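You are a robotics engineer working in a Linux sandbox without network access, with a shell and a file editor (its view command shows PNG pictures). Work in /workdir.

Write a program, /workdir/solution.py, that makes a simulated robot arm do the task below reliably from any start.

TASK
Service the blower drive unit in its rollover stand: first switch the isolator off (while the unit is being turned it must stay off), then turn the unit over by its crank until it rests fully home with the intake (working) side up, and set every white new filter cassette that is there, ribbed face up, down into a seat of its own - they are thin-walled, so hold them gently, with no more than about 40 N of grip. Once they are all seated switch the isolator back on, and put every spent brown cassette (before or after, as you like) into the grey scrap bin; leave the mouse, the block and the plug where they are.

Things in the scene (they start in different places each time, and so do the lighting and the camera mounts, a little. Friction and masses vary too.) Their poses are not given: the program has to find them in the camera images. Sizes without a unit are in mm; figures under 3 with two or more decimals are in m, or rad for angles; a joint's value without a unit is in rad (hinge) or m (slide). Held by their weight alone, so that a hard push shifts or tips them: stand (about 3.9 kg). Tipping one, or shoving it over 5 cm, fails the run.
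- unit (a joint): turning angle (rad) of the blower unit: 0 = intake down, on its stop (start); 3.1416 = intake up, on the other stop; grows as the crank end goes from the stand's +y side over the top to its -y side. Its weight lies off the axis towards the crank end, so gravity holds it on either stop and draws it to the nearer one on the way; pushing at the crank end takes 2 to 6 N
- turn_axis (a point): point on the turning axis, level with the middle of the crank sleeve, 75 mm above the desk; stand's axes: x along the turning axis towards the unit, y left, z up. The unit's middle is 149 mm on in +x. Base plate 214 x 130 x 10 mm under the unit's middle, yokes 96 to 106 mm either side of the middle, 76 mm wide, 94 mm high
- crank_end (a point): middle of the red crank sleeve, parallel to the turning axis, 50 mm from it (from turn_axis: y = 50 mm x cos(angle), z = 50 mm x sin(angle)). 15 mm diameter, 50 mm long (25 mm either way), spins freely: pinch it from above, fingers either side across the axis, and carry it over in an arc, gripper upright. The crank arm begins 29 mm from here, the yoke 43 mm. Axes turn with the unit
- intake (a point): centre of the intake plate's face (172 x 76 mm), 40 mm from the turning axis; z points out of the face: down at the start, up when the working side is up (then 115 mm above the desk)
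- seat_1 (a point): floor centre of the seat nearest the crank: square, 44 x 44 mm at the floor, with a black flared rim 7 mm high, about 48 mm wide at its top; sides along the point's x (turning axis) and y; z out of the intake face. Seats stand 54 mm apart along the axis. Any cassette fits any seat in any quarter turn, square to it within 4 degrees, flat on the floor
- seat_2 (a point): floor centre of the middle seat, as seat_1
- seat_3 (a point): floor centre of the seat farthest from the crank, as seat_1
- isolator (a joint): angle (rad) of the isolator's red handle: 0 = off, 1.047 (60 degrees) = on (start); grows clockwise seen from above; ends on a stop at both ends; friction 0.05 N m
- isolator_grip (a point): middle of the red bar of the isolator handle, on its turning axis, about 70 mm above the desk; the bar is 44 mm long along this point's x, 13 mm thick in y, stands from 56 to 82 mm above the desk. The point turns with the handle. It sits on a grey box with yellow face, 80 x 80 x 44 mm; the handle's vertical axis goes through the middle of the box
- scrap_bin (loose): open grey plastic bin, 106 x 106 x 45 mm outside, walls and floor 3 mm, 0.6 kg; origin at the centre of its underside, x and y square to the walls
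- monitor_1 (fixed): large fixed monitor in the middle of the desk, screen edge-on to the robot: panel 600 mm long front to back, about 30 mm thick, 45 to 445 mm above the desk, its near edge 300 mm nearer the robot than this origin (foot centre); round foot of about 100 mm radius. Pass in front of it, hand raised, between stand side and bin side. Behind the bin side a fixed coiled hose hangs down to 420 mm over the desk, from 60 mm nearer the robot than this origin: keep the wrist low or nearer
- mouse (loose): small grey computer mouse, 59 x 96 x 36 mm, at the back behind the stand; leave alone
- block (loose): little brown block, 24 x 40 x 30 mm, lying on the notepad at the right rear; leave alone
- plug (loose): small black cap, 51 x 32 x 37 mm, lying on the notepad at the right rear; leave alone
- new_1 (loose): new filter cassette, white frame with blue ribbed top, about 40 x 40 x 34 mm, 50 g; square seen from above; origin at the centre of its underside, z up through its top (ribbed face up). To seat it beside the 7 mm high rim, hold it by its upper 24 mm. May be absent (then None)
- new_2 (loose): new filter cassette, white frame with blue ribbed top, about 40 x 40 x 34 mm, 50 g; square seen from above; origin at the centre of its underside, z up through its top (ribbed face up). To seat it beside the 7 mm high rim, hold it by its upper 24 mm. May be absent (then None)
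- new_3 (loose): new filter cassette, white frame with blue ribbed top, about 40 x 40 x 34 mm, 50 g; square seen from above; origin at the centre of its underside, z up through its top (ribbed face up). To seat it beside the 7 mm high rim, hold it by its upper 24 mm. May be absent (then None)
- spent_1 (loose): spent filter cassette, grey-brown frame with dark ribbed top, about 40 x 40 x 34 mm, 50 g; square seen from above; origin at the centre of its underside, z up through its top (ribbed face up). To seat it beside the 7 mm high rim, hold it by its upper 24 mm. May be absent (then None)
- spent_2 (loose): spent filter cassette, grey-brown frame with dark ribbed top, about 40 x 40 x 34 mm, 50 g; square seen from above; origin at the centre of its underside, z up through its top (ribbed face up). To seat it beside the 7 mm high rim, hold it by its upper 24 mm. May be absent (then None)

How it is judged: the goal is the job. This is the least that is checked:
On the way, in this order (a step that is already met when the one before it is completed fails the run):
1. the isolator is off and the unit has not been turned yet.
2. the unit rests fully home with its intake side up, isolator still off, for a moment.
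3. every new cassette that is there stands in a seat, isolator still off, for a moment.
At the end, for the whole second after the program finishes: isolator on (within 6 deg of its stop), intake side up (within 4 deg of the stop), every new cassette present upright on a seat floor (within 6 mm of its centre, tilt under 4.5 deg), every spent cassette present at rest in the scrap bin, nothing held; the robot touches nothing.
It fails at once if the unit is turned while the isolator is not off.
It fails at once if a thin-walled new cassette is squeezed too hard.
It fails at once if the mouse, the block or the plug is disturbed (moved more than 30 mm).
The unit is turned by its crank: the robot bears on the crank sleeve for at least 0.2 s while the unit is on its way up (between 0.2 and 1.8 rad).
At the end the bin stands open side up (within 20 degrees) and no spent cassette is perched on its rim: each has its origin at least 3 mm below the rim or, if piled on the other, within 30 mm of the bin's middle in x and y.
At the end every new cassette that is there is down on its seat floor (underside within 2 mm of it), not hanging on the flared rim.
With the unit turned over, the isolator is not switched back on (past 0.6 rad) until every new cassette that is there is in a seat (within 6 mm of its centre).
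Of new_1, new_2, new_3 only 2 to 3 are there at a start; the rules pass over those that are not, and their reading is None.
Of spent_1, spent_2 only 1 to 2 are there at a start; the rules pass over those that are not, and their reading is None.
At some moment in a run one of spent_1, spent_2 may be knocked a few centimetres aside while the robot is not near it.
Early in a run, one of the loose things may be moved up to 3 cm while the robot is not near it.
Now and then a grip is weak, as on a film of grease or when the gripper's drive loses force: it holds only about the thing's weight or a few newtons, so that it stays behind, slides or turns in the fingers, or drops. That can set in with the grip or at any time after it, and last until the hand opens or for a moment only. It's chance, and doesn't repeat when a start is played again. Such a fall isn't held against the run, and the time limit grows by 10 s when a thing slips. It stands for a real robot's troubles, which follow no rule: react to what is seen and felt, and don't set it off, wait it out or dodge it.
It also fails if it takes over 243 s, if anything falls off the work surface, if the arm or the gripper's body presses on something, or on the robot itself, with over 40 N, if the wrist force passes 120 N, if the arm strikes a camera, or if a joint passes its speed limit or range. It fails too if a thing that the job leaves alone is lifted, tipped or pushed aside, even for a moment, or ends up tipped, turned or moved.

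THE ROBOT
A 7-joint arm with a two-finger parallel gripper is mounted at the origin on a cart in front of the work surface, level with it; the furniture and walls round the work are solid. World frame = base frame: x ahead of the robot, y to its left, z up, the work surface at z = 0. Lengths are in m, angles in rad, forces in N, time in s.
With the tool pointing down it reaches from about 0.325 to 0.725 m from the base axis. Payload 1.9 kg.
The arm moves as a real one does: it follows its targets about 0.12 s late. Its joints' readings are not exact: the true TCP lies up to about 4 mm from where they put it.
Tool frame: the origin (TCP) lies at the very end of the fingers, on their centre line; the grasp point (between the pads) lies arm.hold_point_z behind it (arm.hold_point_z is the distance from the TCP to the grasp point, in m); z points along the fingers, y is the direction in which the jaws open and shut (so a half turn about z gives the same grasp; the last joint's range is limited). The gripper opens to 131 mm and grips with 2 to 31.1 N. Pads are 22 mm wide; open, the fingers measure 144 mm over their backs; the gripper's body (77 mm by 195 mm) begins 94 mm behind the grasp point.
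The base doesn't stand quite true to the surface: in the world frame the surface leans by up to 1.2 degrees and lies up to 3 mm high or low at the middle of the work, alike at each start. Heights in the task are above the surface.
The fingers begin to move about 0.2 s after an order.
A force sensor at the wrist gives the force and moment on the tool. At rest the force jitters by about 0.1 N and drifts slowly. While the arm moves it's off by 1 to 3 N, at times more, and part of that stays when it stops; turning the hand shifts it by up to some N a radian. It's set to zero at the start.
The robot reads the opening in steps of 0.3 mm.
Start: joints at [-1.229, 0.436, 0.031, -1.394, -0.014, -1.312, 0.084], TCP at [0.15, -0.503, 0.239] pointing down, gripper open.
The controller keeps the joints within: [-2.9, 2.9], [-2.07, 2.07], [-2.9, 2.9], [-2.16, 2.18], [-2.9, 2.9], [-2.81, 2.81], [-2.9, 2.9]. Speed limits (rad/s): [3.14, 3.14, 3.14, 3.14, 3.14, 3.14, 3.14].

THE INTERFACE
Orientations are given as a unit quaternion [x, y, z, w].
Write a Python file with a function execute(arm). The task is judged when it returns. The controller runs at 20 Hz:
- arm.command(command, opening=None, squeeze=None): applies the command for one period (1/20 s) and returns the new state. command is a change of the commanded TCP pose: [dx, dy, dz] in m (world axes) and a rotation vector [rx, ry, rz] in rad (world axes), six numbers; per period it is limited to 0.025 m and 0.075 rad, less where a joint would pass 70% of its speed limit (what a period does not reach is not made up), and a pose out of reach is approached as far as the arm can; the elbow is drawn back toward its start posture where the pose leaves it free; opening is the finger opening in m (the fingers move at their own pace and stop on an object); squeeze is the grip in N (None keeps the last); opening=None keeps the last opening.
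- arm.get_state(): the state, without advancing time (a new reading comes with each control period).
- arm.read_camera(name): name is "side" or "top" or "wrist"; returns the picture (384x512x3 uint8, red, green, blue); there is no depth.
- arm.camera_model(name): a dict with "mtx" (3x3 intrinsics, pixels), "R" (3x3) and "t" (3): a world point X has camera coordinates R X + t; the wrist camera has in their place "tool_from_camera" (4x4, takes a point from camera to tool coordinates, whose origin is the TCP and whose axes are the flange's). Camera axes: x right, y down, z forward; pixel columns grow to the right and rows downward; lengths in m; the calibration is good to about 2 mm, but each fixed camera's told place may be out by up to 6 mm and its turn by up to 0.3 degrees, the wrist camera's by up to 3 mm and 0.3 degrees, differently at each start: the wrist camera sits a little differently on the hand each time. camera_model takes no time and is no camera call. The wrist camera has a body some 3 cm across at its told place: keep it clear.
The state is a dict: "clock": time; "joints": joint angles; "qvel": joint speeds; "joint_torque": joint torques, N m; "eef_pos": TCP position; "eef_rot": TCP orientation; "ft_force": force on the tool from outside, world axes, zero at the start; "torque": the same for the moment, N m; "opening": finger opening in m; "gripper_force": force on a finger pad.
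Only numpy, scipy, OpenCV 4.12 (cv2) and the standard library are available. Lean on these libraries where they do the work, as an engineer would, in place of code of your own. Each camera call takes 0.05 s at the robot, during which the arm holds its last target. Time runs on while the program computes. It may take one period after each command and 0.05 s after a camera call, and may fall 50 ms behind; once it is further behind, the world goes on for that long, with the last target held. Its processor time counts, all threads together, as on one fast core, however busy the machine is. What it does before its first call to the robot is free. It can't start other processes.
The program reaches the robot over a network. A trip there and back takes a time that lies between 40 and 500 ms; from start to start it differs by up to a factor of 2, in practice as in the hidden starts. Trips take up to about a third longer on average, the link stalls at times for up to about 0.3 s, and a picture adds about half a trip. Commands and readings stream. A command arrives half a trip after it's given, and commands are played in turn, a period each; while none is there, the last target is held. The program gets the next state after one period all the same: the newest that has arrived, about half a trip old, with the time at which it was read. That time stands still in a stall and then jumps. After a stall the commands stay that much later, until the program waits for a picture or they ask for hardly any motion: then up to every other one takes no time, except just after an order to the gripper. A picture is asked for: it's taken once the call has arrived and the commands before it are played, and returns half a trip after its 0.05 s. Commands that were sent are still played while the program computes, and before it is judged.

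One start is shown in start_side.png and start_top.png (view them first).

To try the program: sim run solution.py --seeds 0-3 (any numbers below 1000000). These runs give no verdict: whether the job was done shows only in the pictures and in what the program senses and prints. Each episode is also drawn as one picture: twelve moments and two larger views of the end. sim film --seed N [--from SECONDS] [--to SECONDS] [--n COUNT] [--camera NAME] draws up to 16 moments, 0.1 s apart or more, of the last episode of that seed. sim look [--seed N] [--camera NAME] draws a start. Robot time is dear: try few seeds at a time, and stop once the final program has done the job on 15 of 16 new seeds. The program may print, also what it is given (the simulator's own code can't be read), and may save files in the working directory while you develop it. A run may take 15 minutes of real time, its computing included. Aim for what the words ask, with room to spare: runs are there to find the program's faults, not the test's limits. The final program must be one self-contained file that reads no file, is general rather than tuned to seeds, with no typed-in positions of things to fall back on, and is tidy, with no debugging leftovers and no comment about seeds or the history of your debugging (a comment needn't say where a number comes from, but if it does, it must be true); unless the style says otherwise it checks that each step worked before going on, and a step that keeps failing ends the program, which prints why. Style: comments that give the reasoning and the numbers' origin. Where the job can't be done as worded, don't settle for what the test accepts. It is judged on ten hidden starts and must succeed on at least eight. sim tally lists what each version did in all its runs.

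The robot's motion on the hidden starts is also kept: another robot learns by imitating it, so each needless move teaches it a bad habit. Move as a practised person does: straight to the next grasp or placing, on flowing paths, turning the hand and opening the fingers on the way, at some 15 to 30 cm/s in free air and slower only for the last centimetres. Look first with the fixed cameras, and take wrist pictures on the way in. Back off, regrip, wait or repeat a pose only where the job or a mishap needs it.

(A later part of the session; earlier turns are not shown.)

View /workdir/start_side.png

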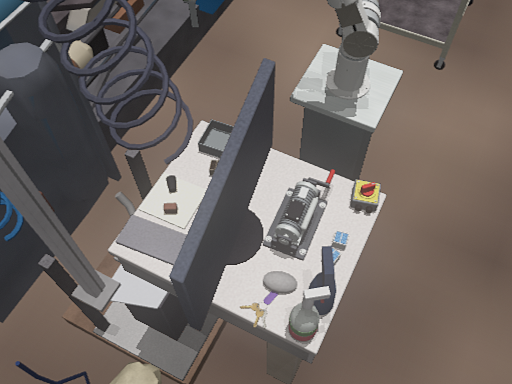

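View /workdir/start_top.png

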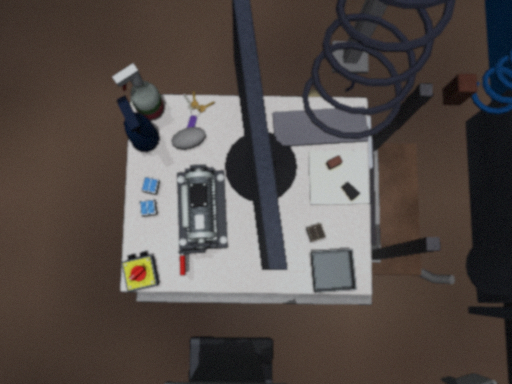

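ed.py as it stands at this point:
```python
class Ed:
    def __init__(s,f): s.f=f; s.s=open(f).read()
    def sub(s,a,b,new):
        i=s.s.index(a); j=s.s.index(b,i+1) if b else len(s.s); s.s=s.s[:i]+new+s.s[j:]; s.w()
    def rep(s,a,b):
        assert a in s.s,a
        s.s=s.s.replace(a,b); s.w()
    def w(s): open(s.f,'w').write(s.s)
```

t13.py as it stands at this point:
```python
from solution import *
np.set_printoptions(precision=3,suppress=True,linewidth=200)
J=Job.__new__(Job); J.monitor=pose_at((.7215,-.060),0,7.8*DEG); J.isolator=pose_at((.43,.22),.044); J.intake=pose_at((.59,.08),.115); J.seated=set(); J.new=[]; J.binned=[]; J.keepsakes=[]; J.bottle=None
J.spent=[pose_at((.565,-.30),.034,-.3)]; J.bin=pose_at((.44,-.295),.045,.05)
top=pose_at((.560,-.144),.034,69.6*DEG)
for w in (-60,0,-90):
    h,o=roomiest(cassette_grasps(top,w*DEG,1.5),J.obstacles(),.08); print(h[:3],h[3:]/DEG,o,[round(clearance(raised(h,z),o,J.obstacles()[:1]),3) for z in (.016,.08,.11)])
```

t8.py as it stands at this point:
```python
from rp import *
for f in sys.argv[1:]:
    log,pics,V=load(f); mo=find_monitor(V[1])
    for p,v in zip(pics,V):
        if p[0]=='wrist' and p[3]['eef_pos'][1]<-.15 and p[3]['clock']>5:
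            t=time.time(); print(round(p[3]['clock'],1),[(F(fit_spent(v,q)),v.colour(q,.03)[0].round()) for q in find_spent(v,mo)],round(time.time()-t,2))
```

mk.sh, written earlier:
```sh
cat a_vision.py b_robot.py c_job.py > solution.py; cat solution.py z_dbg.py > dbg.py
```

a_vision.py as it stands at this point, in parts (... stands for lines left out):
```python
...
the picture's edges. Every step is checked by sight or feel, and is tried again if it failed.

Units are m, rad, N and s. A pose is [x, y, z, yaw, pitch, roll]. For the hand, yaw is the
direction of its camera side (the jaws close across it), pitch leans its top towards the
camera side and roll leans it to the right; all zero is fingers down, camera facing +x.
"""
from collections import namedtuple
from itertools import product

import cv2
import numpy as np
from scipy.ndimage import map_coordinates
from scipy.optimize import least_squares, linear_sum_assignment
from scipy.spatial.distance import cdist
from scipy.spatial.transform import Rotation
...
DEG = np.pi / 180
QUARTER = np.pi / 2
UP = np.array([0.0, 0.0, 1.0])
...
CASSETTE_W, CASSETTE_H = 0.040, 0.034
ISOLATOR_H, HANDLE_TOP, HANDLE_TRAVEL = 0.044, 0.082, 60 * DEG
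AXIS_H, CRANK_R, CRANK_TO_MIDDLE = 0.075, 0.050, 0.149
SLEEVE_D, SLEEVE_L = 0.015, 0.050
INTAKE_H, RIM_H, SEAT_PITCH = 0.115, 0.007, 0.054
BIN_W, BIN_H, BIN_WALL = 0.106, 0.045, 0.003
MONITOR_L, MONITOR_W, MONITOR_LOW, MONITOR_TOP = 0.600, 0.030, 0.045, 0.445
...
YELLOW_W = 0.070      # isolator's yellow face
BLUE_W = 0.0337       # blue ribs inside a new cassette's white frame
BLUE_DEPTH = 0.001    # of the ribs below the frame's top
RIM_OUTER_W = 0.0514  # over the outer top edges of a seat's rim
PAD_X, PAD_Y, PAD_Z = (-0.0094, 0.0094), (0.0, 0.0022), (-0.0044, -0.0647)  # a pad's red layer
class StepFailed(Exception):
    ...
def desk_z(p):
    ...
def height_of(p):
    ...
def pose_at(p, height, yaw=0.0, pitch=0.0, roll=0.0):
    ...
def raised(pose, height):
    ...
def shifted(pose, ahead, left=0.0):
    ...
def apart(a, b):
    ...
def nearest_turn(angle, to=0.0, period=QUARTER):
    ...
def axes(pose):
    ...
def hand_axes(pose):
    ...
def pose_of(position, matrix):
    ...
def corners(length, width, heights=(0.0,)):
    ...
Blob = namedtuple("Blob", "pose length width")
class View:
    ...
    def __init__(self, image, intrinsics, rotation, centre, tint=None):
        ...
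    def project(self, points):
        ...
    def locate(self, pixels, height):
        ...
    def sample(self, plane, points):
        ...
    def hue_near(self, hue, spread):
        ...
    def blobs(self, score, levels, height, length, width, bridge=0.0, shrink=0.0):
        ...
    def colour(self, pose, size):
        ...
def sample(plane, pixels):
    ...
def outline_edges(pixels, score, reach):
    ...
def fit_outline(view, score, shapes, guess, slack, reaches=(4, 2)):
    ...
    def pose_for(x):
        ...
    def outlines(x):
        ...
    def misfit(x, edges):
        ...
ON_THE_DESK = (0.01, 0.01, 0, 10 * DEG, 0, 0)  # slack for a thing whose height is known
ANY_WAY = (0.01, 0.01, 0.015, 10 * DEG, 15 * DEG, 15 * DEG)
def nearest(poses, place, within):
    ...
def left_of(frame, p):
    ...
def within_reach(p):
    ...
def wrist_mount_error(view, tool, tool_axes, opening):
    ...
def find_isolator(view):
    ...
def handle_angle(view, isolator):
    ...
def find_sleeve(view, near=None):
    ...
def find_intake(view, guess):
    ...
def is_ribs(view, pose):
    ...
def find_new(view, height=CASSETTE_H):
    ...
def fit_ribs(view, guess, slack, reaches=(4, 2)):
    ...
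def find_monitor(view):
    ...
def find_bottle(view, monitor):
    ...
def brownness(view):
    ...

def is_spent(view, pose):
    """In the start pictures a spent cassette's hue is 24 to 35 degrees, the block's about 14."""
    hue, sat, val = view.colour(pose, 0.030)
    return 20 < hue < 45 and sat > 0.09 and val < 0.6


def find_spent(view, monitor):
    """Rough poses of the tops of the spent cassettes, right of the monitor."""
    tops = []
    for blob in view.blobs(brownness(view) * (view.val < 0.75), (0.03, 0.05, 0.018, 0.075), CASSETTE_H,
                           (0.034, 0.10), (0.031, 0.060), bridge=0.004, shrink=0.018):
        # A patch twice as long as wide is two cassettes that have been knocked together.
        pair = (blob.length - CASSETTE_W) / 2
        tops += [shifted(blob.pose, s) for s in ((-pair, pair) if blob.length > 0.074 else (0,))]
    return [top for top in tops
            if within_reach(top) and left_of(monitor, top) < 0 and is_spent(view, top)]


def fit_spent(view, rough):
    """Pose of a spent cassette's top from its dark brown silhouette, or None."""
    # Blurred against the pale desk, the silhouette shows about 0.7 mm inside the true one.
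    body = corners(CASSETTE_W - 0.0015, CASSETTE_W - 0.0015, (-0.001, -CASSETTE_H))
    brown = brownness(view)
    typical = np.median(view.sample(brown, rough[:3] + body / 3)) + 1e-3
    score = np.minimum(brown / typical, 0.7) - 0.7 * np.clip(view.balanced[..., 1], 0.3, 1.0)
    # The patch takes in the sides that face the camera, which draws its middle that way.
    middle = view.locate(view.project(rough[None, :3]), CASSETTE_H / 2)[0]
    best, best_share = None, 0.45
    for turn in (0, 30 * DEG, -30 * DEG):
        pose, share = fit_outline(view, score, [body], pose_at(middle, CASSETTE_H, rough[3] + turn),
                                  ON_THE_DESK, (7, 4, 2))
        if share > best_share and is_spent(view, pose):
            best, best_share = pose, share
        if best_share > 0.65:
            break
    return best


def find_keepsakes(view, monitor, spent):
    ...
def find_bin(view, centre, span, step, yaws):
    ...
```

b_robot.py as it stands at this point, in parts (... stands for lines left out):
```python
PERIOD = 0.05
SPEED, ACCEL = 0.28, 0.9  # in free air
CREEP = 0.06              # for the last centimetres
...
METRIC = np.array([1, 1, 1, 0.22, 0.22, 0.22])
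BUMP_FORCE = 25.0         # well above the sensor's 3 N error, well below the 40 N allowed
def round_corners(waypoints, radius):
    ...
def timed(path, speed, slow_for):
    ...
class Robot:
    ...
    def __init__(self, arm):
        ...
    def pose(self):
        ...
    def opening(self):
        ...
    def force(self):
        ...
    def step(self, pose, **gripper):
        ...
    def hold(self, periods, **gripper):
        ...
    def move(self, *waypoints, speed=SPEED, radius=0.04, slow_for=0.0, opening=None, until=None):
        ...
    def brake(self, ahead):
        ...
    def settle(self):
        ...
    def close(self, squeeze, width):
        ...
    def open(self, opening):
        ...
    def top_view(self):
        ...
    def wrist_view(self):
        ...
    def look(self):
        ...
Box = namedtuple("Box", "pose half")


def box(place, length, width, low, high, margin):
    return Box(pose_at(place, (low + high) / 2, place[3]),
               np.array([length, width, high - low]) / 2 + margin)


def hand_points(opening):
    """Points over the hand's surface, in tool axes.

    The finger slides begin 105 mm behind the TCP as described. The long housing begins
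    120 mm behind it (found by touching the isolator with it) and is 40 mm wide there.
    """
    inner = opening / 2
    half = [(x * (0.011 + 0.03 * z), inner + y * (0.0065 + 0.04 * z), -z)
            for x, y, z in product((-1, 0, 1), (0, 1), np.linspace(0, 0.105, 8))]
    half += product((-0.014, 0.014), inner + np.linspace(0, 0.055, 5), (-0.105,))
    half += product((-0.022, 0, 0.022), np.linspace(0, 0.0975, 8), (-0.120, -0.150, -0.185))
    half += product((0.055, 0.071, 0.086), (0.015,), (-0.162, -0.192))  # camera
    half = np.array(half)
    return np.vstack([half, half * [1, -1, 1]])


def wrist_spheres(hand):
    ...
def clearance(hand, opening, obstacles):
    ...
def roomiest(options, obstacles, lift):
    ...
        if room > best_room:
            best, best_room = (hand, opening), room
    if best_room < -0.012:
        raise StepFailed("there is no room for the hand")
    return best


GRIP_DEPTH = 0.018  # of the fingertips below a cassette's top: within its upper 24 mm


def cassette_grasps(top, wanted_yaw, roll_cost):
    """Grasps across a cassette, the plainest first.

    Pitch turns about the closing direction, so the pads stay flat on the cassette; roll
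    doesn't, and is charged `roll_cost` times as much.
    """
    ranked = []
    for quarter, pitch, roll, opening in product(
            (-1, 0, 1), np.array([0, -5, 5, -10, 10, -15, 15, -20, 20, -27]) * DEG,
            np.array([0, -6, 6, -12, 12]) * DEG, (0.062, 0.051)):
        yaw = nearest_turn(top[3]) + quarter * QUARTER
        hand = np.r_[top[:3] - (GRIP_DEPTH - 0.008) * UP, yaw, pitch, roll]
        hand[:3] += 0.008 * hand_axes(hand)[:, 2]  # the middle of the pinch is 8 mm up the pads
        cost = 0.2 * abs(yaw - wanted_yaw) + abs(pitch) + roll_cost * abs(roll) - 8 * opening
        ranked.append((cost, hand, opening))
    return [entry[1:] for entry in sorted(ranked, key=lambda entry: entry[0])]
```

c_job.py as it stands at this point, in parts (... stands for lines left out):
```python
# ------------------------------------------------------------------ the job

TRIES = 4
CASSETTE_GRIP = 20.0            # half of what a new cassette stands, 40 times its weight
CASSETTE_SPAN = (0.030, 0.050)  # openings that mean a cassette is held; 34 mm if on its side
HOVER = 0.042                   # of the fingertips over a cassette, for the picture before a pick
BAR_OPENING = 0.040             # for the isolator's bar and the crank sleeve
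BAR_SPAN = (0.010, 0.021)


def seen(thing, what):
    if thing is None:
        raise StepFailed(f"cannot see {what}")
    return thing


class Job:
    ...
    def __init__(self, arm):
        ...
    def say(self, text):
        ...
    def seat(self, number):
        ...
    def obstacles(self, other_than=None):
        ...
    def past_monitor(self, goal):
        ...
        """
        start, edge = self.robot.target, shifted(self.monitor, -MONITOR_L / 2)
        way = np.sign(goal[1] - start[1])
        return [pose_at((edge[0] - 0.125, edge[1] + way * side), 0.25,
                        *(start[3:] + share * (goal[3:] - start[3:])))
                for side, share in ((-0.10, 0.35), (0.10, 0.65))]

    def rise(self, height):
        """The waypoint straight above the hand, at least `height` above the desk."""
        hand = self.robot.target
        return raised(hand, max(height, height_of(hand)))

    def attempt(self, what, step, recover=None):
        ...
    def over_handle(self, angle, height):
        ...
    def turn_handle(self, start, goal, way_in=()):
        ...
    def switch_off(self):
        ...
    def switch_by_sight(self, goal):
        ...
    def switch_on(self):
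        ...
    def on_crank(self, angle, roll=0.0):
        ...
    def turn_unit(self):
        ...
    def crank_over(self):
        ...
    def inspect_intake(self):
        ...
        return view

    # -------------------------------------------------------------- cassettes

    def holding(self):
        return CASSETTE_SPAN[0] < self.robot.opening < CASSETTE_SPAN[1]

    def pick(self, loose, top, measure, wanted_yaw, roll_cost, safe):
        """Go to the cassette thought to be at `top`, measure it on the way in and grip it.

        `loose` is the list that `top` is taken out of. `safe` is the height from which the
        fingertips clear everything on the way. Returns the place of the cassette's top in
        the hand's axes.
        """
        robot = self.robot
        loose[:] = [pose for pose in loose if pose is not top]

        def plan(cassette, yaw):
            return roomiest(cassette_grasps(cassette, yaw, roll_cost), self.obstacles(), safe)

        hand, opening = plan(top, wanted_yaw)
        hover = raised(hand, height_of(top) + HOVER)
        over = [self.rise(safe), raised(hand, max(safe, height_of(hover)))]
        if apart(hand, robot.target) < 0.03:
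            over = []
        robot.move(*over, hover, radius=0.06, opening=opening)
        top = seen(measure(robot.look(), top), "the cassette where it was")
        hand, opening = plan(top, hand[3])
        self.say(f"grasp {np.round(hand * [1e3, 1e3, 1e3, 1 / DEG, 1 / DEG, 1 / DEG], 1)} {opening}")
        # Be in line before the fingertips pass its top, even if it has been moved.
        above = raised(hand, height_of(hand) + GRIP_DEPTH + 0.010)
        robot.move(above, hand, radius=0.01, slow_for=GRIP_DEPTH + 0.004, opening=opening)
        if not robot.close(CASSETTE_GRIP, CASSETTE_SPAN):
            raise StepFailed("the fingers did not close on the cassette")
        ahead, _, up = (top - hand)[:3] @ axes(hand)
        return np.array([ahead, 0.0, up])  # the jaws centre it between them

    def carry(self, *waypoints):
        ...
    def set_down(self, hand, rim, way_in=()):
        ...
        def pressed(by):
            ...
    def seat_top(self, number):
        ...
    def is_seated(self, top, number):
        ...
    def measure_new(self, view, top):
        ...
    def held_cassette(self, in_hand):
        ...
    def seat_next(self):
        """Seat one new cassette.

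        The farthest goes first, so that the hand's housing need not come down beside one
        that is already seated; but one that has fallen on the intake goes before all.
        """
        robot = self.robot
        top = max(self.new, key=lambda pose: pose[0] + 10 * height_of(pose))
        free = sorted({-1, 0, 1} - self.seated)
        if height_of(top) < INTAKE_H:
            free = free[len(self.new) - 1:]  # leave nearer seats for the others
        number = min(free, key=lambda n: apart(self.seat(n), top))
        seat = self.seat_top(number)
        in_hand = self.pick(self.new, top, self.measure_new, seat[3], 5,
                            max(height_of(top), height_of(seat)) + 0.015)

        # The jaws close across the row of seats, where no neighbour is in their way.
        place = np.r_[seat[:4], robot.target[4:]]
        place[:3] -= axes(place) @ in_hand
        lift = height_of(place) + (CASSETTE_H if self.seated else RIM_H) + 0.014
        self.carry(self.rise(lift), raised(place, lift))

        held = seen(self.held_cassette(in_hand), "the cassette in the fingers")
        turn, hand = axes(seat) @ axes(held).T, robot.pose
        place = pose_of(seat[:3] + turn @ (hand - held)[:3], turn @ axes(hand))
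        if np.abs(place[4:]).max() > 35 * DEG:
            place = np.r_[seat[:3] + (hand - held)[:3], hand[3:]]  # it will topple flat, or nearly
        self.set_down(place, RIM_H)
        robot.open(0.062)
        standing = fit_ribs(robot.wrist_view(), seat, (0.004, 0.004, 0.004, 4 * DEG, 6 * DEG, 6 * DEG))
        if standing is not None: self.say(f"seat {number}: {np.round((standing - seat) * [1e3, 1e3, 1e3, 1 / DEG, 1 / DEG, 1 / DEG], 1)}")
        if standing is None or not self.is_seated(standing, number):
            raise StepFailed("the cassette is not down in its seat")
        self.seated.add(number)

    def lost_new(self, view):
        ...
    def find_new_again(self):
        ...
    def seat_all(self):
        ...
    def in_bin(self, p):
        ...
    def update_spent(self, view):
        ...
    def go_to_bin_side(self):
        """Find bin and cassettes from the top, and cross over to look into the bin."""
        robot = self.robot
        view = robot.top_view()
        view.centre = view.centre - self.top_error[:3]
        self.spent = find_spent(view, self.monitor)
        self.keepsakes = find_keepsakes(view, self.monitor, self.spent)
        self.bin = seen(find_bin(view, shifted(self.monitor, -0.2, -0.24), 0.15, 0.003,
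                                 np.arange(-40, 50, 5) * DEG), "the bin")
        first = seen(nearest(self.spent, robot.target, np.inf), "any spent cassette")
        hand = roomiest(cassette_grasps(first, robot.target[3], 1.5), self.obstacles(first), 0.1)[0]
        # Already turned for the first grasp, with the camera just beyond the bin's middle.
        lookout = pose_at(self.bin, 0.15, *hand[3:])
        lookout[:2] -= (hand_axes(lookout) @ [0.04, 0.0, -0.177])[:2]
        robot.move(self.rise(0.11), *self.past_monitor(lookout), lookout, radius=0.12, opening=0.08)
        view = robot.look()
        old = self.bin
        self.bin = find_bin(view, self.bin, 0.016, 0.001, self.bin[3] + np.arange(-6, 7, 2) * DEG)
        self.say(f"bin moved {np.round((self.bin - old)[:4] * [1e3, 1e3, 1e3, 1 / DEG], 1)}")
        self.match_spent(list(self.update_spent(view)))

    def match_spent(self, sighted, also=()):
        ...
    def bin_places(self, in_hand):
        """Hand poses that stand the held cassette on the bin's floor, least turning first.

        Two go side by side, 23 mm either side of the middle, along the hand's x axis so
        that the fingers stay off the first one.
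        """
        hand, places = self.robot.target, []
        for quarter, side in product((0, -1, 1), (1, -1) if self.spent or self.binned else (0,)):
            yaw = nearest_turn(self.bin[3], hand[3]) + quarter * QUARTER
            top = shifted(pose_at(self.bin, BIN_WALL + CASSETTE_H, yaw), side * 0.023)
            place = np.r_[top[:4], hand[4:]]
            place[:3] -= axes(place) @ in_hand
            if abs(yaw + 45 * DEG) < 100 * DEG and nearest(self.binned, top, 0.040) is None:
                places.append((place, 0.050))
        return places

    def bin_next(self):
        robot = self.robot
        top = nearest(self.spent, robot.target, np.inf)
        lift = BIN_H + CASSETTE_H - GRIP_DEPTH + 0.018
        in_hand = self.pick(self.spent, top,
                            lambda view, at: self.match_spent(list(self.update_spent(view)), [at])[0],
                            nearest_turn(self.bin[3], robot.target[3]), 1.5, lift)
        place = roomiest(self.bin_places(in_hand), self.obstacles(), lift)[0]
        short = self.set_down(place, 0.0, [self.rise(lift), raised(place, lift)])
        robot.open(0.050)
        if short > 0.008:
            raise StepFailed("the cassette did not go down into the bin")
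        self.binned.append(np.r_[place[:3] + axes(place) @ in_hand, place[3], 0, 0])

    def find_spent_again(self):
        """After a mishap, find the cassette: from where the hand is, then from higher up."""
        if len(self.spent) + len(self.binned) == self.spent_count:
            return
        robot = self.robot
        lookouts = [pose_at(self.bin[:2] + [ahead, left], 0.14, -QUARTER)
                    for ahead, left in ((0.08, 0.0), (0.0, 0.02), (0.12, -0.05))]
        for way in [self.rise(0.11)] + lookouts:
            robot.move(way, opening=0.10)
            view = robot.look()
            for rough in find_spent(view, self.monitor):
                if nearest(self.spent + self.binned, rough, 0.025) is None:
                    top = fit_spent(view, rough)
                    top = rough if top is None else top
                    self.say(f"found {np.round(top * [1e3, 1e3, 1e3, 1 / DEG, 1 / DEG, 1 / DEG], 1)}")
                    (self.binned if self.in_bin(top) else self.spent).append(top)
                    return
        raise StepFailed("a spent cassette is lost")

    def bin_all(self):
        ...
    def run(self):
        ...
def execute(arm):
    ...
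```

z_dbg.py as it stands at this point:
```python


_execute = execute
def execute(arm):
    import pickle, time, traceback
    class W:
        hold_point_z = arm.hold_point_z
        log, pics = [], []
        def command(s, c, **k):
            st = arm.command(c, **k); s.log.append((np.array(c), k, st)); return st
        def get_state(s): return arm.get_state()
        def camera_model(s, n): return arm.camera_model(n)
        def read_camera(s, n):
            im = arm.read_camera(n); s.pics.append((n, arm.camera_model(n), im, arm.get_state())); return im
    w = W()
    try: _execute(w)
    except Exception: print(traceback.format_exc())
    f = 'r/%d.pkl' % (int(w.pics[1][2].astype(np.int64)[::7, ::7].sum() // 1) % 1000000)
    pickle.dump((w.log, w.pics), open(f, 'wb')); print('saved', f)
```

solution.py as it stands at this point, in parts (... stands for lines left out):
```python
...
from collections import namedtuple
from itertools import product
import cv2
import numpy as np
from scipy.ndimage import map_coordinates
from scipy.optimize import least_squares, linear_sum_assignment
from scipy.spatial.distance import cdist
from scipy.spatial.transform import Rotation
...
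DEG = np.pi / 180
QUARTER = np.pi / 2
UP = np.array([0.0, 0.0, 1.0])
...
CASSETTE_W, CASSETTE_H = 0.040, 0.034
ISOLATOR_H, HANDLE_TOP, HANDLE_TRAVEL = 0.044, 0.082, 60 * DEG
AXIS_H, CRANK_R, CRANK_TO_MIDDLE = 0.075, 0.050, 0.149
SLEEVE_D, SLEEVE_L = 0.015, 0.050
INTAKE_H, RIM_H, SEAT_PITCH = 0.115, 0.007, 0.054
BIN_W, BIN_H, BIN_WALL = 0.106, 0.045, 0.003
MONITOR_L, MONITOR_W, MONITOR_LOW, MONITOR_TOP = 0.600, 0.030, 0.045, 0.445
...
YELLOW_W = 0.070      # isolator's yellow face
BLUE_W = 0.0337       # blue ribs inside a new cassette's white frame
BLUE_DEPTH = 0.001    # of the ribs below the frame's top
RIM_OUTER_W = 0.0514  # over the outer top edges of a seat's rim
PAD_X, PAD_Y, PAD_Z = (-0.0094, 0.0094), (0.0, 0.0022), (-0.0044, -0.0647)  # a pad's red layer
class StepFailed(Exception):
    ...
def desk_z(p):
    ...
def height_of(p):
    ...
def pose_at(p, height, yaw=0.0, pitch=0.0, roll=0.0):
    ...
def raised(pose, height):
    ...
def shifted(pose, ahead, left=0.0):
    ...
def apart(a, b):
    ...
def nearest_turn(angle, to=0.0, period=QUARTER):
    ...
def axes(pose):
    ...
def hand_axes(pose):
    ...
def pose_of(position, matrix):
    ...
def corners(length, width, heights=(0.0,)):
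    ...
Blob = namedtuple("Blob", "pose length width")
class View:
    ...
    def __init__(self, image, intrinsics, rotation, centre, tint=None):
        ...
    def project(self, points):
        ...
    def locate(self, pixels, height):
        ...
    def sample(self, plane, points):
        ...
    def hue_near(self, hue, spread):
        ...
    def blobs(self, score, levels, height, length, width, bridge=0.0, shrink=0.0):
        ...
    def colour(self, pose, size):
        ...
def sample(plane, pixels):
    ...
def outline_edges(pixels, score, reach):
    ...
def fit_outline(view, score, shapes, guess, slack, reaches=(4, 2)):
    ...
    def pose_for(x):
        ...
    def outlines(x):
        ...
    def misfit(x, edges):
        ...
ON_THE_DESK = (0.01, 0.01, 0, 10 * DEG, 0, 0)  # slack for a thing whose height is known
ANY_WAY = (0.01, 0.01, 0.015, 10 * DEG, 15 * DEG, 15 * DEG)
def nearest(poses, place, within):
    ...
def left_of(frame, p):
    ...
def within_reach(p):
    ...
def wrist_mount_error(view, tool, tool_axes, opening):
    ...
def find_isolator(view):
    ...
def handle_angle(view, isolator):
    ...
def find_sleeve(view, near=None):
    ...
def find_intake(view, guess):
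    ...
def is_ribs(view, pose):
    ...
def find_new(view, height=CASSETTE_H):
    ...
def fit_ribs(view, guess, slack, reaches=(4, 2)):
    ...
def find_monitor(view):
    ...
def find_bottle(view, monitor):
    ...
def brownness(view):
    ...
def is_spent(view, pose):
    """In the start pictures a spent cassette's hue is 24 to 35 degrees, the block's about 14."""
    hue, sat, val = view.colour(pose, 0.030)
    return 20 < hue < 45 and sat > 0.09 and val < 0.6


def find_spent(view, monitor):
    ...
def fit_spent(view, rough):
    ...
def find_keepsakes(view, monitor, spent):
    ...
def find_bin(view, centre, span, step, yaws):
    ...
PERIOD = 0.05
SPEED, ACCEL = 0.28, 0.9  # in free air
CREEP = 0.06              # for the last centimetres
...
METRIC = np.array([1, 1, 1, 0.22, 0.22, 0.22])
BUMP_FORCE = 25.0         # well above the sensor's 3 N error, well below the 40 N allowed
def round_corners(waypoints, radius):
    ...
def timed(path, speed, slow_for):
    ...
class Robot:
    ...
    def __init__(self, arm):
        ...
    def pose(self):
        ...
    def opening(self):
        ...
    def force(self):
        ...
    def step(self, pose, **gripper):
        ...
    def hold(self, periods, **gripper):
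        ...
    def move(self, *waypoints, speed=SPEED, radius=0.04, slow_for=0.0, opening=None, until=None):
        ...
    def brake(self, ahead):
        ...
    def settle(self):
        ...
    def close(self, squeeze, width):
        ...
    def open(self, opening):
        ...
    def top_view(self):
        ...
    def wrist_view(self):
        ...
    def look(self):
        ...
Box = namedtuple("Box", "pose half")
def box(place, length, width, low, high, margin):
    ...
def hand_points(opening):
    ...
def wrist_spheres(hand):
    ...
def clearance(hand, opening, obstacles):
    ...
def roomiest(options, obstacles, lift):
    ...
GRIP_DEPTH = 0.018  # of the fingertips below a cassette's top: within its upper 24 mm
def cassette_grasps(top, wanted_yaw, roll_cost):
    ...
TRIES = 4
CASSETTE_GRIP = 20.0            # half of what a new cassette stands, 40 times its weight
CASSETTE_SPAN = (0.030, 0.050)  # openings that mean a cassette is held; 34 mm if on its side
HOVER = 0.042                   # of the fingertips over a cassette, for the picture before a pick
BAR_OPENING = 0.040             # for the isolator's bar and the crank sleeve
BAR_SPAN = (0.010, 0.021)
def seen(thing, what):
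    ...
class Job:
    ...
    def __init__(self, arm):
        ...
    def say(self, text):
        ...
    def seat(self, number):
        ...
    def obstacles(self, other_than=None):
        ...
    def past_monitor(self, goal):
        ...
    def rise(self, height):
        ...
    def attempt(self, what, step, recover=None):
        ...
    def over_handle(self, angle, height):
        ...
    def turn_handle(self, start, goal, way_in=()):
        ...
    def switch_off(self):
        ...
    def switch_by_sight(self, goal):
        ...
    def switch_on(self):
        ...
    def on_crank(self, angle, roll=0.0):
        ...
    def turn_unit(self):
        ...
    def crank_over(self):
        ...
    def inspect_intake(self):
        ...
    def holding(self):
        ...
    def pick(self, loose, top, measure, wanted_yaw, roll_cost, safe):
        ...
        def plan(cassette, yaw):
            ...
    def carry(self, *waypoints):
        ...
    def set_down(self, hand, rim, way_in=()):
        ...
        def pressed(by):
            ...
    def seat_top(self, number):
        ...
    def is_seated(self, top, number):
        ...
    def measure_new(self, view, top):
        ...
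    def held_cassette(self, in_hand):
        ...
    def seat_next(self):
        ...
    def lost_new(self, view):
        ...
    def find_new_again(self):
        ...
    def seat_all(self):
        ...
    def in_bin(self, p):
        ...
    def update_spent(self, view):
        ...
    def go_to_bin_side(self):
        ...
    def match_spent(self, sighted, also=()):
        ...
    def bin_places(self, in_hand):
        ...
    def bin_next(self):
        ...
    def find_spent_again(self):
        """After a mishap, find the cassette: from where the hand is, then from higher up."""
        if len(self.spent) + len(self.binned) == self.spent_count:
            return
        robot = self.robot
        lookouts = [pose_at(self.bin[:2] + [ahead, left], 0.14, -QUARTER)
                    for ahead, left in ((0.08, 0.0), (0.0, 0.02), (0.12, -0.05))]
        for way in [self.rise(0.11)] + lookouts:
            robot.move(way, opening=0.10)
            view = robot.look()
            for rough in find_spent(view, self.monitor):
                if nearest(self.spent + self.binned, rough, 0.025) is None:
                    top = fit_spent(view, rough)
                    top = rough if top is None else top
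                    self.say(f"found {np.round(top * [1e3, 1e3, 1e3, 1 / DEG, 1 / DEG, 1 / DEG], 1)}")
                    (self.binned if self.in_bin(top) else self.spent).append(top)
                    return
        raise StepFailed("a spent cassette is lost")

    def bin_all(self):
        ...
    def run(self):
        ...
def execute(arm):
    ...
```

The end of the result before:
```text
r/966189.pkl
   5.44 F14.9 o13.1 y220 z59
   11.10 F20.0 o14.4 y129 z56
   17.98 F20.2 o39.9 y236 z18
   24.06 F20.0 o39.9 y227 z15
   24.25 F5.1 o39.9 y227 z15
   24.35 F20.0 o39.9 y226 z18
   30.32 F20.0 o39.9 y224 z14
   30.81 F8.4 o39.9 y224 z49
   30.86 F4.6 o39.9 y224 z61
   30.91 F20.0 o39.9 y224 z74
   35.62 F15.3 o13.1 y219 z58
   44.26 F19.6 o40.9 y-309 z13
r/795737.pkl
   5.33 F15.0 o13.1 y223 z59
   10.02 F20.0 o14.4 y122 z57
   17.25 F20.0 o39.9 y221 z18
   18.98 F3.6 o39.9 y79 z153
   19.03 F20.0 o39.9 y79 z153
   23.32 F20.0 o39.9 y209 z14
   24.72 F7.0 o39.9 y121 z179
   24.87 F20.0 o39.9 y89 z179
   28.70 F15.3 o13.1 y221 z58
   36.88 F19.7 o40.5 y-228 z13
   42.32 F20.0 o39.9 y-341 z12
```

```bash
cd /workdir; python3 - <<'E'
from ed import Ed
e=Ed('a_vision.py')
e.sub("def find_spent","def fit_spent",'''def find_spent(view, monitor):
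    """Rough poses of the tops of the spent cassettes, right of the monitor."""
    tops = []
    # A patch takes in the sides that face the camera, so its middle is at half height.
    for blob in view.blobs(brownness(view) * (view.val < 0.75), (0.03, 0.05, 0.018, 0.075),
                           CASSETTE_H / 2, (0.034, 0.13), (0.031, 0.08), bridge=0.004, shrink=0.018):
        sides = CASSETTE_H * apart(blob.pose, view.centre) / view.centre[2]
        spare = blob.length - CASSETTE_W - sides
        if blob.width < CASSETTE_W + sides + 0.015 and spare < 0.055:
            # With a second width to spare, it is two that have been knocked together.
            offsets = (-0.021, 0.021) if spare > 0.025 else (0.0,)
            tops += [raised(shifted(blob.pose, offset), CASSETTE_H) for offset in offsets]
    return [top for top in tops
            if within_reach(top) and left_of(monitor, top) < 0 and is_spent(view, top)]


''')
e.rep('''    # The patch takes in the sides that face the camera, which draws its middle that way.
    middle = view.locate(view.project(rough[None, :3]), CASSETTE_H / 2)[0]
''','')
e.rep('''fit_outline(view, score, [body], pose_at(middle, CASSETTE_H, rough[3] + turn),
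                                  ON_THE_DESK, (7, 4, 2))''','''fit_outline(view, score, [body], rough + [0, 0, 0, turn, 0, 0],
                                  ON_THE_DESK, (7, 4, 2))''')
e=Ed('b_robot.py')
e.rep("GRIP_DEPTH = 0.018","GRIP_DEPTH = 0.020")
e.sub("def cassette_grasps",None,'''def cassette_grasps(top, yaws, wanted_yaw, roll_cost):
    """Grasps across a cassette with the hand's yaw in the range `yaws`, the plainest first.

    Pitch turns about the closing direction, so the pads stay flat on the cassette; roll
    doesn't, and is charged `roll_cost` times as much.
    """
    squared = [yaw for yaw in nearest_turn(top[3]) + QUARTER * np.arange(-2, 2)
               if yaws[0] < yaw < yaws[1]]
    pitches = np.array([0, -5, 5, -10, 10, -15, 15, -21, 21, -28, 28, 35, 42]) * DEG
    options = sorted(product(squared, pitches, np.array([0, -6, 6, -12, 12]) * DEG, (0.062, 0.051)),
                     key=lambda o: 0.2 * abs(o[0] - wanted_yaw) + abs(o[1]) + roll_cost * abs(o[2])
                     - 8 * o[3])
    for *turn, opening in options:
        hand = np.r_[top[:3] - (GRIP_DEPTH - 0.008) * UP, turn]
        hand[:3] += 0.008 * hand_axes(hand)[:, 2]  # the middle of the pinch is 8 mm up the pads
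        yield hand, opening


def steer_clear(waypoints, opening, monitor):
    """The waypoints, with more put in wherever the hand would graze the monitor between two."""
    waypoints = list(waypoints)
    k = 0
    while k < len(waypoints) - 1 and len(waypoints) < 16:
        start, end = waypoints[k:k + 2]
        between = [start + share * (end - start) for share in np.linspace(0, 1, 6)]
        room = np.array([clearance(pose, opening, [monitor]) for pose in between])
        tightest = 1 + room[1:-1].argmin()
        if -1 < room[tightest] < min(room[0], room[-1], 0) - 0.003:
            pose = between[tightest]
            away = np.sign(left_of(monitor.pose, pose)) * axes(monitor.pose)[:, 1]
            waypoints.insert(k + 1, pose + np.r_[away * (0.015 - room[tightest]), 0, 0, 0])
        else:
            k += 1
    return waypoints
''')
e.rep("def hand_points(opening):","@lru_cache\ndef hand_points(opening):")
e=Ed('a_vision.py'); e.rep("from itertools","from functools import lru_cache\nfrom itertools")
e=Ed('c_job.py')
e.rep("BAR_SPAN = (0.010, 0.021)\n","BAR_SPAN = (0.010, 0.021)\n# Yaws of the hand at a cassette, on each side of the monitor: the camera never faces it.\nSTAND_SIDE_YAWS, BIN_SIDE_YAWS = (-55 * DEG, 135 * DEG), (-140 * DEG, 50 * DEG)\n")
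e.rep("def pick(self, loose, top, measure, wanted_yaw, roll_cost, safe):","def pick(self, loose, top, measure, wanted_yaw, safe):")
e.rep('''        def plan(cassette, yaw):
            return roomiest(cassette_grasps(cassette, yaw, roll_cost), self.obstacles(), safe)

        hand, opening = plan(top, wanted_yaw)
''','''        hand, opening = self.plan_grasp(top, wanted_yaw, safe)
''')
e.rep("plan(top, hand[3])","self.plan_grasp(top, hand[3], safe)")
e.rep("    def pick(",'''    def plan_grasp(self, top, wanted_yaw, safe):
        # A new cassette must come up square to go into its seat; a spent one need not.
        yaws, roll_cost = (STAND_SIDE_YAWS, 5) if left_of(self.monitor, top) > 0 else (BIN_SIDE_YAWS, 2)
        return roomiest(cassette_grasps(top, yaws, wanted_yaw, roll_cost), self.obstacles(top), safe)

    def pick(''')
e.rep("robot.move(*over, hover, radius=0.06","robot.move(*self.route(*over, hover), radius=0.06")
e.rep("robot.move(above, hand, radius=0.01","robot.move(*self.route(above), hand, radius=0.01")
e.rep("self.measure_new, seat[3], 5,","self.measure_new, seat[3],")
e.rep("robot.target[3]), 1.5, lift)","robot.target[3]), lift)")
e.rep("roomiest(cassette_grasps(first, robot.target[3], 1.5), self.obstacles(first), 0.1)[0]","self.plan_grasp(first, robot.target[3], 0.1)[0]")
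e.rep("    def rise(self",'''    def route(self, *waypoints):
        """The waypoints of a move on one side of the monitor, bent round it where need be."""
        return steer_clear([self.robot.target, *waypoints], 0.062, self.obstacles()[0])[1:]

    def rise(self''')
e.rep("self.set_down(place, 0.0, [self.rise(lift), raised(place, lift)])","self.set_down(place, 0.0, self.route(self.rise(lift), raised(place, lift)))")
e.rep("            robot.move(way, opening=0.10)","            robot.move(*self.route(way), opening=0.10)")
e.rep("self.bin, 0.016, 0.001,","self.bin, 0.026, 0.001,")
e.rep('''        lookout = pose_at(self.bin, 0.15, *hand[3:])
        lookout[:2] -= (hand_axes(lookout) @ [0.04, 0.0, -0.177])[:2]
''','''        lookout = pose_at(self.bin, 0.15, hand[3], np.clip(hand[4], 0, 10 * DEG))
        lookout[:2] -= (hand_axes(lookout) @ [0.04, 0.0, -0.177])[:2]
''')
e.sub("        hand, places = self.robot.target, []","    def bin_next",'''        hand, places = self.robot.target, []
        sides = (-1, 1) if self.spent or self.binned else (0,)
        # A leaning hand may not get right down between the walls; then it lets go higher.
        for quarter, side, drop in product((0, -1, 1), sides, (0.0, 0.01, 0.02, 0.03)):
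            yaw = nearest_turn(self.bin[3], hand[3]) + quarter * QUARTER
            top = shifted(pose_at(self.bin, BIN_WALL + CASSETTE_H + drop, yaw), side * 0.023)
            place = np.r_[top[:4], hand[4:]]
            place[:3] -= axes(place) @ in_hand
            if BIN_SIDE_YAWS[0] < yaw < BIN_SIDE_YAWS[1] and nearest(self.binned, top, 0.040) is None:
                places.append((0.02 * abs(yaw - hand[3]) + drop, place))
        return [(place, 0.050) for _, place in sorted(places, key=lambda entry: entry[0])]

''')
e.rep("self.binned.append(np.r_[place[:3] + axes(place) @ in_hand, place[3], 0, 0])","self.binned.append(pose_at(place[:3] + axes(place) @ in_hand, BIN_WALL + CASSETTE_H, place[3]))")
E
sh mk.sh; cat > t13.py <<'E'
from solution import *
import time
np.set_printoptions(precision=3,suppress=True,linewidth=200)
J=Job.__new__(Job); J.monitor=pose_at((.7215,-.060),0,7.8*DEG); J.isolator=pose_at((.43,.22),.044); J.intake=pose_at((.59,.08),.115); J.seated=set(); J.new=[]; J.binned=[]; J.keepsakes=[Blob(pose_at((.645,-.32),.034,.8),.051,.03),Blob(pose_at((.725,-.28),.034,2),.04,.024)]; J.bottle=None
class R: pass
J.robot=R(); rng=np.random.default_rng(0); bad=0; ts=[]
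for i in range(300):
    J.bin=pose_at((rng.uniform(.435,.455),rng.uniform(-.305,-.265)),.045,rng.uniform(-.1,.1))
    P=[pose_at((rng.uniform(.545,.57),y+rng.uniform(-.012,.012)),.034,rng.uniform(-.4,.4)) for y in(-.222,-.305)]
    k=rng.integers(2); a=rng.uniform(0,6.3); P[k]=pose_at(P[k][:2]+rng.uniform(.03,.07)*np.array([np.cos(a),np.sin(a)]),.034,rng.uniform(-.8,.8))
    if apart(*P)<.05 or np.abs((P[k]-J.bin)[:2]).max()<.08 or apart(P[k],J.keepsakes[0].pose)<.05: continue
    J.spent=P[:]; J.binned=[]; J.robot.target=pose_at((.42,-.24),.15,-1.5)
    while J.spent:
        top=nearest(J.spent,J.robot.target,9); J.spent=[p for p in J.spent if p is not top]; t=time.time()
        try: h,o=J.plan_grasp(top,nearest_turn(J.bin[3],J.robot.target[3]),.08)
        except StepFailed: print('no grasp',top[[0,1,3]],[p[:2] for p in J.spent]); break
        ts.append(time.time()-t); c=min(clearance(raised(h,z),o,J.obstacles()) for z in (height_of(h),.08))
        J.robot.target=h; ih=(top-h)[:3]@axes(h)
        try: pl=roomiest(J.bin_places(ih),J.obstacles(),.08)[0]
        except StepFailed: print('no place',h[3:]/DEG); break
        c2=clearance(pl,.05,J.obstacles()); w=J.route(J.rise(.08),raised(pl,.08))
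        if c<0 or c2<0 or height_of(pl)>.03 or len(w)>2: print(top[:2],(h[3:]/DEG).round(),o,round(c,3),'place',round(pl[3]/DEG),round(height_of(pl),3),round(c2,3),len(w))
        J.binned.append(pose_at(pl[:3]+axes(pl)@ih,.037,pl[3])); J.robot.target=pl
print(len(ts),np.percentile(ts,[50,90,100]))
E
python3 t13.py; python3 t3.py | tail -1 | md5sum;  python3 t8.py r/{954314,927013,990573,927527,966189,921312,795737,963192}.pkl
```

```text
no place [ 29.553 -21.      0.   ]
no place [ 37.609 -21.      6.   ]
no place [ -9.465 -15.     12.   ]
no place [ 22.914 -15.     12.   ]
no place [ 33.97 -21.     0.  ]
[ 0.526 -0.271] [-60.  10.   6.] 0.062 -0.003 place -93 0.017 0.011 2
[ 0.533 -0.329] [-134.   10.  -12.] 0.051 -0.002 place -89 0.017 0.007 2
[ 0.49  -0.214] [ 36. -21.  12.] 0.062 -0.004 place -1 0.018 0.007 2
[ 0.578 -0.169] [-75.  42.   0.] 0.062 0.002 place -87 0.039 0.005 2
no place [ 26.723 -28.      0.   ]
[ 0.519 -0.273] [-139.   42.   -6.] 0.051 -0.003 place -96 0.019 0.009 2
no place [ 31.361 -21.     12.   ]
no place [ 14.02 -15.     6.  ]
[ 0.581 -0.163] [-62.  42.  12.] 0.062 0.006 place -89 0.049 0.008 2
[ 0.593 -0.35 ] [-107.   -5.   12.] 0.051 -0.004 place -86 0.017 0.008 2
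no place [ 34.169 -15.      0.   ]
[ 0.524 -0.269] [-92.   5.  12.] 0.051 -0.004 place -91 0.017 0.008 2
no place [ 26.49 -21.    12.  ]
no place [ 29.682 -21.      6.   ]
[ 0.522 -0.296] [-135.   21.   12.] 0.051 -0.003 place -95 0.018 0.007 2
[ 0.602 -0.358] [ 10. -10.   6.] 0.062 -0.004 place -87 0.017 0.006 2
no place [ 37.093 -28.      0.   ]
[ 0.592 -0.326] [-40.  -5.  12.] 0.062 -0.003 place -93 0.017 0.008 2
[ 0.529 -0.26 ] [-109.   21.  -12.] 0.051 -0.003 place -88 0.018 0.007 2
[ 0.506 -0.223] [-71.   0.  12.] 0.051 -0.0 place -89 0.017 0.009 2
366 [0.018 0.076 0.317]
0222cf73430da3c8fb442f4de81c3980  -
42.1 [(array([ 582.6, -285.4,   31.8,  -18.2]), np.float32(29.0))] 0.04
43.4 [(array([ 581.9, -283.4,   31.8,   72.3]), np.float32(27.0)), (None, np.float32(26.0)), (None, np.float32(27.0))] 0.17
34.0 [(array([ 537.2, -258.9,   31.2,   21.1]), np.float32(27.0)), (array([ 577.4, -221.6,   32. ,   79.6]), np.float32(28.0))] 0.11
36.5 [(None, np.float32(21.0)), (array([ 534. , -258.4,   30.8,   22.3]), np.float32(24.0)), (array([ 574.3, -221.2,   31.9,  -10.4]), np.float32(25.0)), (None, np.float32(42.0))] 0.18
42.1 [(array([ 574.5, -220.3,   31.9,  -10. ]), np.float32(26.0))] 0.04
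42.2 [(array([ 599. , -255.3,   32.3,   18.6]), np.float32(27.0))] 0.03
43.6 [(array([ 599.2, -252.4,   32.3,  -70.9]), np.float32(27.0))] 0.03
34.3 [(array([ 576.4, -215.4,   32.1,    6.2]), np.float32(29.0)), (array([ 537. , -258.1,   31. ,   54.9]), np.float32(30.0))] 0.05
35.7 [(array([ 577. , -214.4,   32. ,  -84.1]), np.float32(27.0)), (array([ 537. , -257.7,   31. ,   53.4]), np.float32(27.0)), (None, np.float32(25.0)), (None, np.float32(24.0)), (None, np.float32(25.0))] 0.21
41.5 [(None, np.float32(23.0)), (array([ 573.9, -213.1,   32. ,  -83.9]), np.float32(29.0)), (None, np.float32(27.0))] 0.14
41.6 [(array([ 572.8, -310.7,   31.4,   -0. ]), np.float32(27.0))] 0.03
43.0 [(array([ 573.1, -308.7,   31.5,  -86.9]), np.float32(25.0))] 0.04
35.7 [(array([ 597.4, -320.9,   31.9,    7.9]), np.float32(26.0)), (None, np.float32(21.0)), (None, np.float32(21.0))] 0.1
37.1 [(array([ 595.6, -319.2,   31.8,    8.9]), np.float32(25.0)), (None, np.float32(20.0))] 0.06
34.2 [(array([ 556.8, -230.7,   31.5,    7. ]), np.float32(27.0))] 0.03
35.5 [(array([ 556.5, -229.2,   31.5,  -82.1]), np.float32(25.0)), (array([ 521.5, -341.6,   30.1,   59.6]), np.float32(27.0))] 0.07
41.0 [(array([ 448.8, -292.3,   28.9,   -5.4]), np.float32(29.0)), (array([ 520.1, -340.8,   30.1,  -30.1]), np.float32(27.0))] 0.04
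41.9 [(array([ 591.9, -265.9,   32.1,  -11.1]), np.float32(23.0))] 0.03
43.3 [(array([ 591.5, -264.4,   32.1,   78.7]), np.float32(23.0))] 0.03
```

```bash
cd /workdir; python3 - <<'E'
from ed import Ed
e=Ed('a_vision.py')
e.rep("return 20 < hue < 45","return 18 < hue < 45")
e.rep("In the start pictures a spent cassette's hue is 24 to 35 degrees, the block's about 14.","Measured in pictures: a spent cassette's hue is 23 to 35 degrees, the block's about 14.")
e.rep('''    tops = []
''','''    brown, tops = brownness(view), []
''')
e.rep("view.blobs(brownness(view) * (view.val","view.blobs(brown * (view.val")
e.rep('''    return [top for top in tops
            if within_reach(top) and left_of(monitor, top) < 0 and is_spent(view, top)]
''','''    # The floor has much the same colour, but is not ringed by desk.
    ring = np.array([[np.cos(a), np.sin(a), 0] for a in np.arange(16) * np.pi / 8]) * 0.055
    return [top for top in tops if within_reach(top) and left_of(monitor, top) < 0
            and is_spent(view, top) and np.mean(view.sample(brown, top[:3] + ring) > 0.03) < 0.4]
''')
e=Ed('c_job.py')
e.sub("        # A leaning hand may not get","    def bin_next",'''        # A leaning hand may not get down between the walls, or so near the base. Then it
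        # lets go higher, or straightens up with the cassette askew in the fingers.
        for quarter, side, drop, lean in product((0, -1, 1), sides, (0.0, 0.01, 0.02), (1, 0.5, 0)):
            yaw = nearest_turn(self.bin[3], hand[3]) + quarter * QUARTER
            askew = (1 - lean) * np.abs(hand[4:]).sum() * CASSETTE_W / 2  # its corner dips so far
            top = shifted(pose_at(self.bin, BIN_WALL + CASSETTE_H + drop + askew, yaw), side * 0.023)
            place = np.r_[top[:4], lean * hand[4:]]
            place[:3] -= axes(place) @ in_hand
            if BIN_SIDE_YAWS[0] < yaw < BIN_SIDE_YAWS[1] and nearest(self.binned, top, 0.040) is None:
                places.append((0.02 * abs(yaw - hand[3]) + drop + 10 * askew, place))
        return [(place, 0.050) for _, place in sorted(places, key=lambda entry: entry[0])]

''')
e.rep('''                    top = fit_spent(view, rough)
                    top = rough if top is None else top
''','''                    top = rough if self.in_bin(rough) else fit_spent(view, rough)
                    if top is None:
                        continue
''')
z=open('z_dbg.py').read()
z=z.replace('''            st = arm.command(c, **k); s.log''','''            st = arm.get_state()
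            if k.get('opening') is not None and k['opening'] > 0: s.t0 = None
            if INJECT and s.t0 is None and k.get('opening') == 0 and st['gripper_force'] > 10:
                s.t0 = st['clock']; s.o = st['opening']; s.at = s.t0 + rng.uniform(0.25, 2.0) if s.n < 3 and rng.random() < (0.6 if s.o > .03 else 0.25) else 1e9
            if s.t0 is not None and s.at < st['clock'] < s.at + 0.3:
                if not s.on: print('INJECT', round(st['clock'], 1), np.round(st['eef_pos'], 3)); s.n += 1
                s.on = True; k = dict(k, opening=s.o + 0.002)
            elif s.on:
                s.on = False
                if k.get('opening') is None: k = dict(k, opening=0.0)
            st = arm.command(c, **k); s.log''').replace("        log, pics = [], []","        log, pics = [], []\n        t0 = None; n = 0; on = False").replace("    class W:","    rng = np.random.default_rng()\n    class W:")
open('z_dbg.py','w').write(z)
E
echo 'cat a_vision.py b_robot.py c_job.py > solution.py; (cat solution.py z_dbg.py; echo INJECT=False) > dbg.py; (cat solution.py z_dbg.py; echo INJECT=True) > inj.py' > mk.sh; sh mk.sh; python3 t13.py | grep -E "^no|^3"; python3 t3.py | tail -1 | md5sum;  python3 t8.py r/{954314,927013,990573,927527,966189,921312,795737,963192}.pkl | grep -c None; sim run dbg.py --seeds 6 | tail -12; sim run inj.py --seeds 9-14 | grep -v -E "printed|drawn|held|down:|handle:|intake"
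```

```text
366 [0.017 0.076 0.237]
0222cf73430da3c8fb442f4de81c3980  -
3
     28.0 s  down: 3.5 N at -0.1 mm, side [-1.5 -0. ]
     28.5 s  seat -1: [ 0.6 -0.   0.3  0.1 -0.2  0.9]
     33.2 s  handle: stop felt 0.43 N m, seen at 57 deg
     36.8 s  bin moved [ 0.9  1.1  0.  -2. ]
     38.2 s  grasp [ 563.2 -140.2   13.  -109.8   28.     0. ] 0.062
     41.8 s  down: 2.6 N at -0.8 mm, side [-0.1 -0. ]
     43.9 s  grasp [ 573.1 -302.9   11.5 -108.2    5.     0. ] 0.062
     47.3 s  down: 3.6 N at -0.8 mm, side [-0.3  0.5]
     48.5 s  done
    saved r/834685.pkl
seed 6 drawn, picture: /workdir/pics/film_31_6.png
1 run
seed 9: ran (43.33 s, 0.17 s of it while the program computed)
  peaks (forces smoothed over 0.04 s; joint_speed as a share of its limit): {'wrist_N': 8.95, 'joint_speed': 0.37}
     15.4 s  grasp [663.8 217.8  16.4   5.1 -10.    0. ] 0.062
     19.9 s  seat 1: [-0.6 -0.6  0.7 -0.2  0.2  0.6]
     21.8 s  grasp [597.  226.8  15.   -1.9   0.    0. ] 0.062
     26.6 s  seat 0: [-0.4  0.3  1.   0.  -0.9  0.4]
     34.6 s  bin moved [ 5.6 -7.3  0.1  2. ]
     35.8 s  binning: cannot see the cassette where it was
     36.6 s  found [ 556.  -227.3   31.5  -18.4    0.     0. ]
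     37.4 s  grasp [ 557.2 -226.2   11.6 -107.9   10.     0. ] 0.062
     41.9 s  done
    saved r/951582.pkl
seed 10: ran (44.18 s, 0.1 s of it while the program computed)
  peaks (forces smoothed over 0.04 s; joint_speed as a share of its limit): {'wrist_N': 10.85, 'joint_speed': 0.38}
     17.3 s  grasp [666.6 223.5  16.4  12.9 -10.    0. ] 0.062
     21.8 s  seat 1: [ 1.2 -0.1  0.5 -0.   0.5  1.6]
     23.5 s  grasp [591.6 225.6  14.7  11.3   0.    0. ] 0.062
     28.8 s  seat 0: [ 0.7  0.   0.5  0.4 -0.2  0.6]
     37.0 s  bin moved [ 4.2 -2.6  0.1  0. ]
     38.4 s  grasp [ 560.  -227.6   11.8  -76.7   10.     6. ] 0.062
     42.8 s  done
    saved r/1501.pkl
seed 11: ran (59.14 s, 0.34 s of it while the program computed)
  peaks (forces smoothed over 0.04 s; joint_speed as a share of its limit): {'wrist_N': 11.03, 'joint_speed': 0.38}
     15.4 s  grasp [662.9 226.   16.1  10.3 -10.    0. ] 0.062
     20.2 s  seat 1: [-0.1  0.2 -0.7  0.   0.1 -0.3]
     21.9 s  grasp [598.1 227.5  14.7  14.2   0.    0. ] 0.062
     26.7 s  seat 0: [ 0.3 -0.3 -0.1 -0.  -0.2  0.3]
     28.4 s  grasp [530.  208.1  13.2  12.3   0.    0. ] 0.062
     30.4 s  seating: the cassette slipped out of the fingers
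     31.5 s  found [528.6 206.6  33.3  11.4   0.    0. ]
     32.4 s  grasp [529.9 207.   13.3  11.7   0.    0. ] 0.062
     37.2 s  seat -1: [ 0.3 -0.  -0.1  0.  -0.2 -0.1]
     45.5 s  bin moved [ 8.1 -7.9  0.1  6. ]
     46.7 s  grasp [ 546.1 -308.4   10.9 -108.6    0.     0. ] 0.062
     52.3 s  grasp [ 611.5 -193.8   13.4 -125.7   21.     0. ] 0.062
     57.6 s  done
    saved r/936883.pkl
seed 12: ran (49.21 s, 0.39 s of it while the program computed)
  peaks (forces smoothed over 0.04 s; joint_speed as a share of its limit): {'wrist_N': 13.37, 'joint_speed': 0.49}
     15.7 s  grasp [662.8 226.5  16.3  -2.2 -10.    0. ] 0.062
     20.1 s  seat 1: [ 1.   0.2 -0.1  0.  -0.3  1. ]
     21.7 s  grasp [596.  224.2  14.8  15.1   0.    0. ] 0.062
     26.4 s  seat 0: [ 0.9 -0.1  0.1  0.1 -0.3  1. ]
     35.5 s  bin moved [  5.2 -15.3   0.    2. ]
     37.0 s  grasp [ 555.6 -307.1   11.    20.9    0.     0. ] 0.062
     42.9 s  grasp [ 608.7 -199.7   13.2   31.8  -21.     0. ] 0.062
     47.7 s  done
    saved r/947022.pkl
seed 13: ran (47.71 s, 0.17 s of it while the program computed)
  peaks (forces smoothed over 0.04 s; joint_speed as a share of its limit): {'wrist_N': 12.08, 'joint_speed': 0.37}
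     15.7 s  grasp [666.1 224.3  16.5  -2.5 -10.    0. ] 0.062
     20.1 s  seat 1: [ 1.2 -0.   1.6 -0.2 -1.   0.5]
     22.0 s  grasp [599.2 227.3  15.    7.    0.    0. ] 0.062
     26.9 s  seat 0: [ 0.8 -0.7  0.9 -0.2 -0.6  1.1]
     35.2 s  bin moved [ 4.7 -7.6  0.1  0. ]
     36.5 s  grasp [ 547.5 -227.6   11.6  -95.5   15.     0. ] 0.062
     42.0 s  grasp [ 554.4 -310.3   11.  -103.6    0.     0. ] 0.062
     46.3 s  done
    saved r/944089.pkl
seed 14: ran (59.88 s, 0.48 s of it while the program computed)
  peaks (forces smoothed over 0.04 s; joint_speed as a share of its limit): {'wrist_N': 10.12, 'joint_speed': 0.38}
     15.8 s  grasp [663.9 228.1  16.3   3.4 -10.    0. ] 0.062
     21.0 s  seat 1: [ 0.5  0.1  0.2  0.  -1.   2.4]
     22.7 s  grasp [596.6 222.2  14.8 -15.6   0.    0. ] 0.062
     27.7 s  seat 0: [ 0.3 -1.1  0.5  0.2 -0.6  0.5]
     29.8 s  grasp [524.8 226.7  13.3 -16.7   0.    0. ] 0.062
     35.2 s  seat -1: [-0.  -0.4  0.2  0.1 -0.5  0.1]
     43.3 s  bin moved [-2.  -0.9 -0.   2. ]
     44.5 s  binning: cannot see the cassette where it was
     47.5 s  found [ 524.6 -193.2   31.    96.4    0.     0. ]
     48.7 s  grasp [ 523.7 -187.8   11.6  -82.2   21.     0. ] 0.062
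     54.0 s  grasp [ 545.4 -316.1   10.8  -75.4    0.     0. ] 0.051
     58.4 s  done
    saved r/987714.pkl
6 run
```

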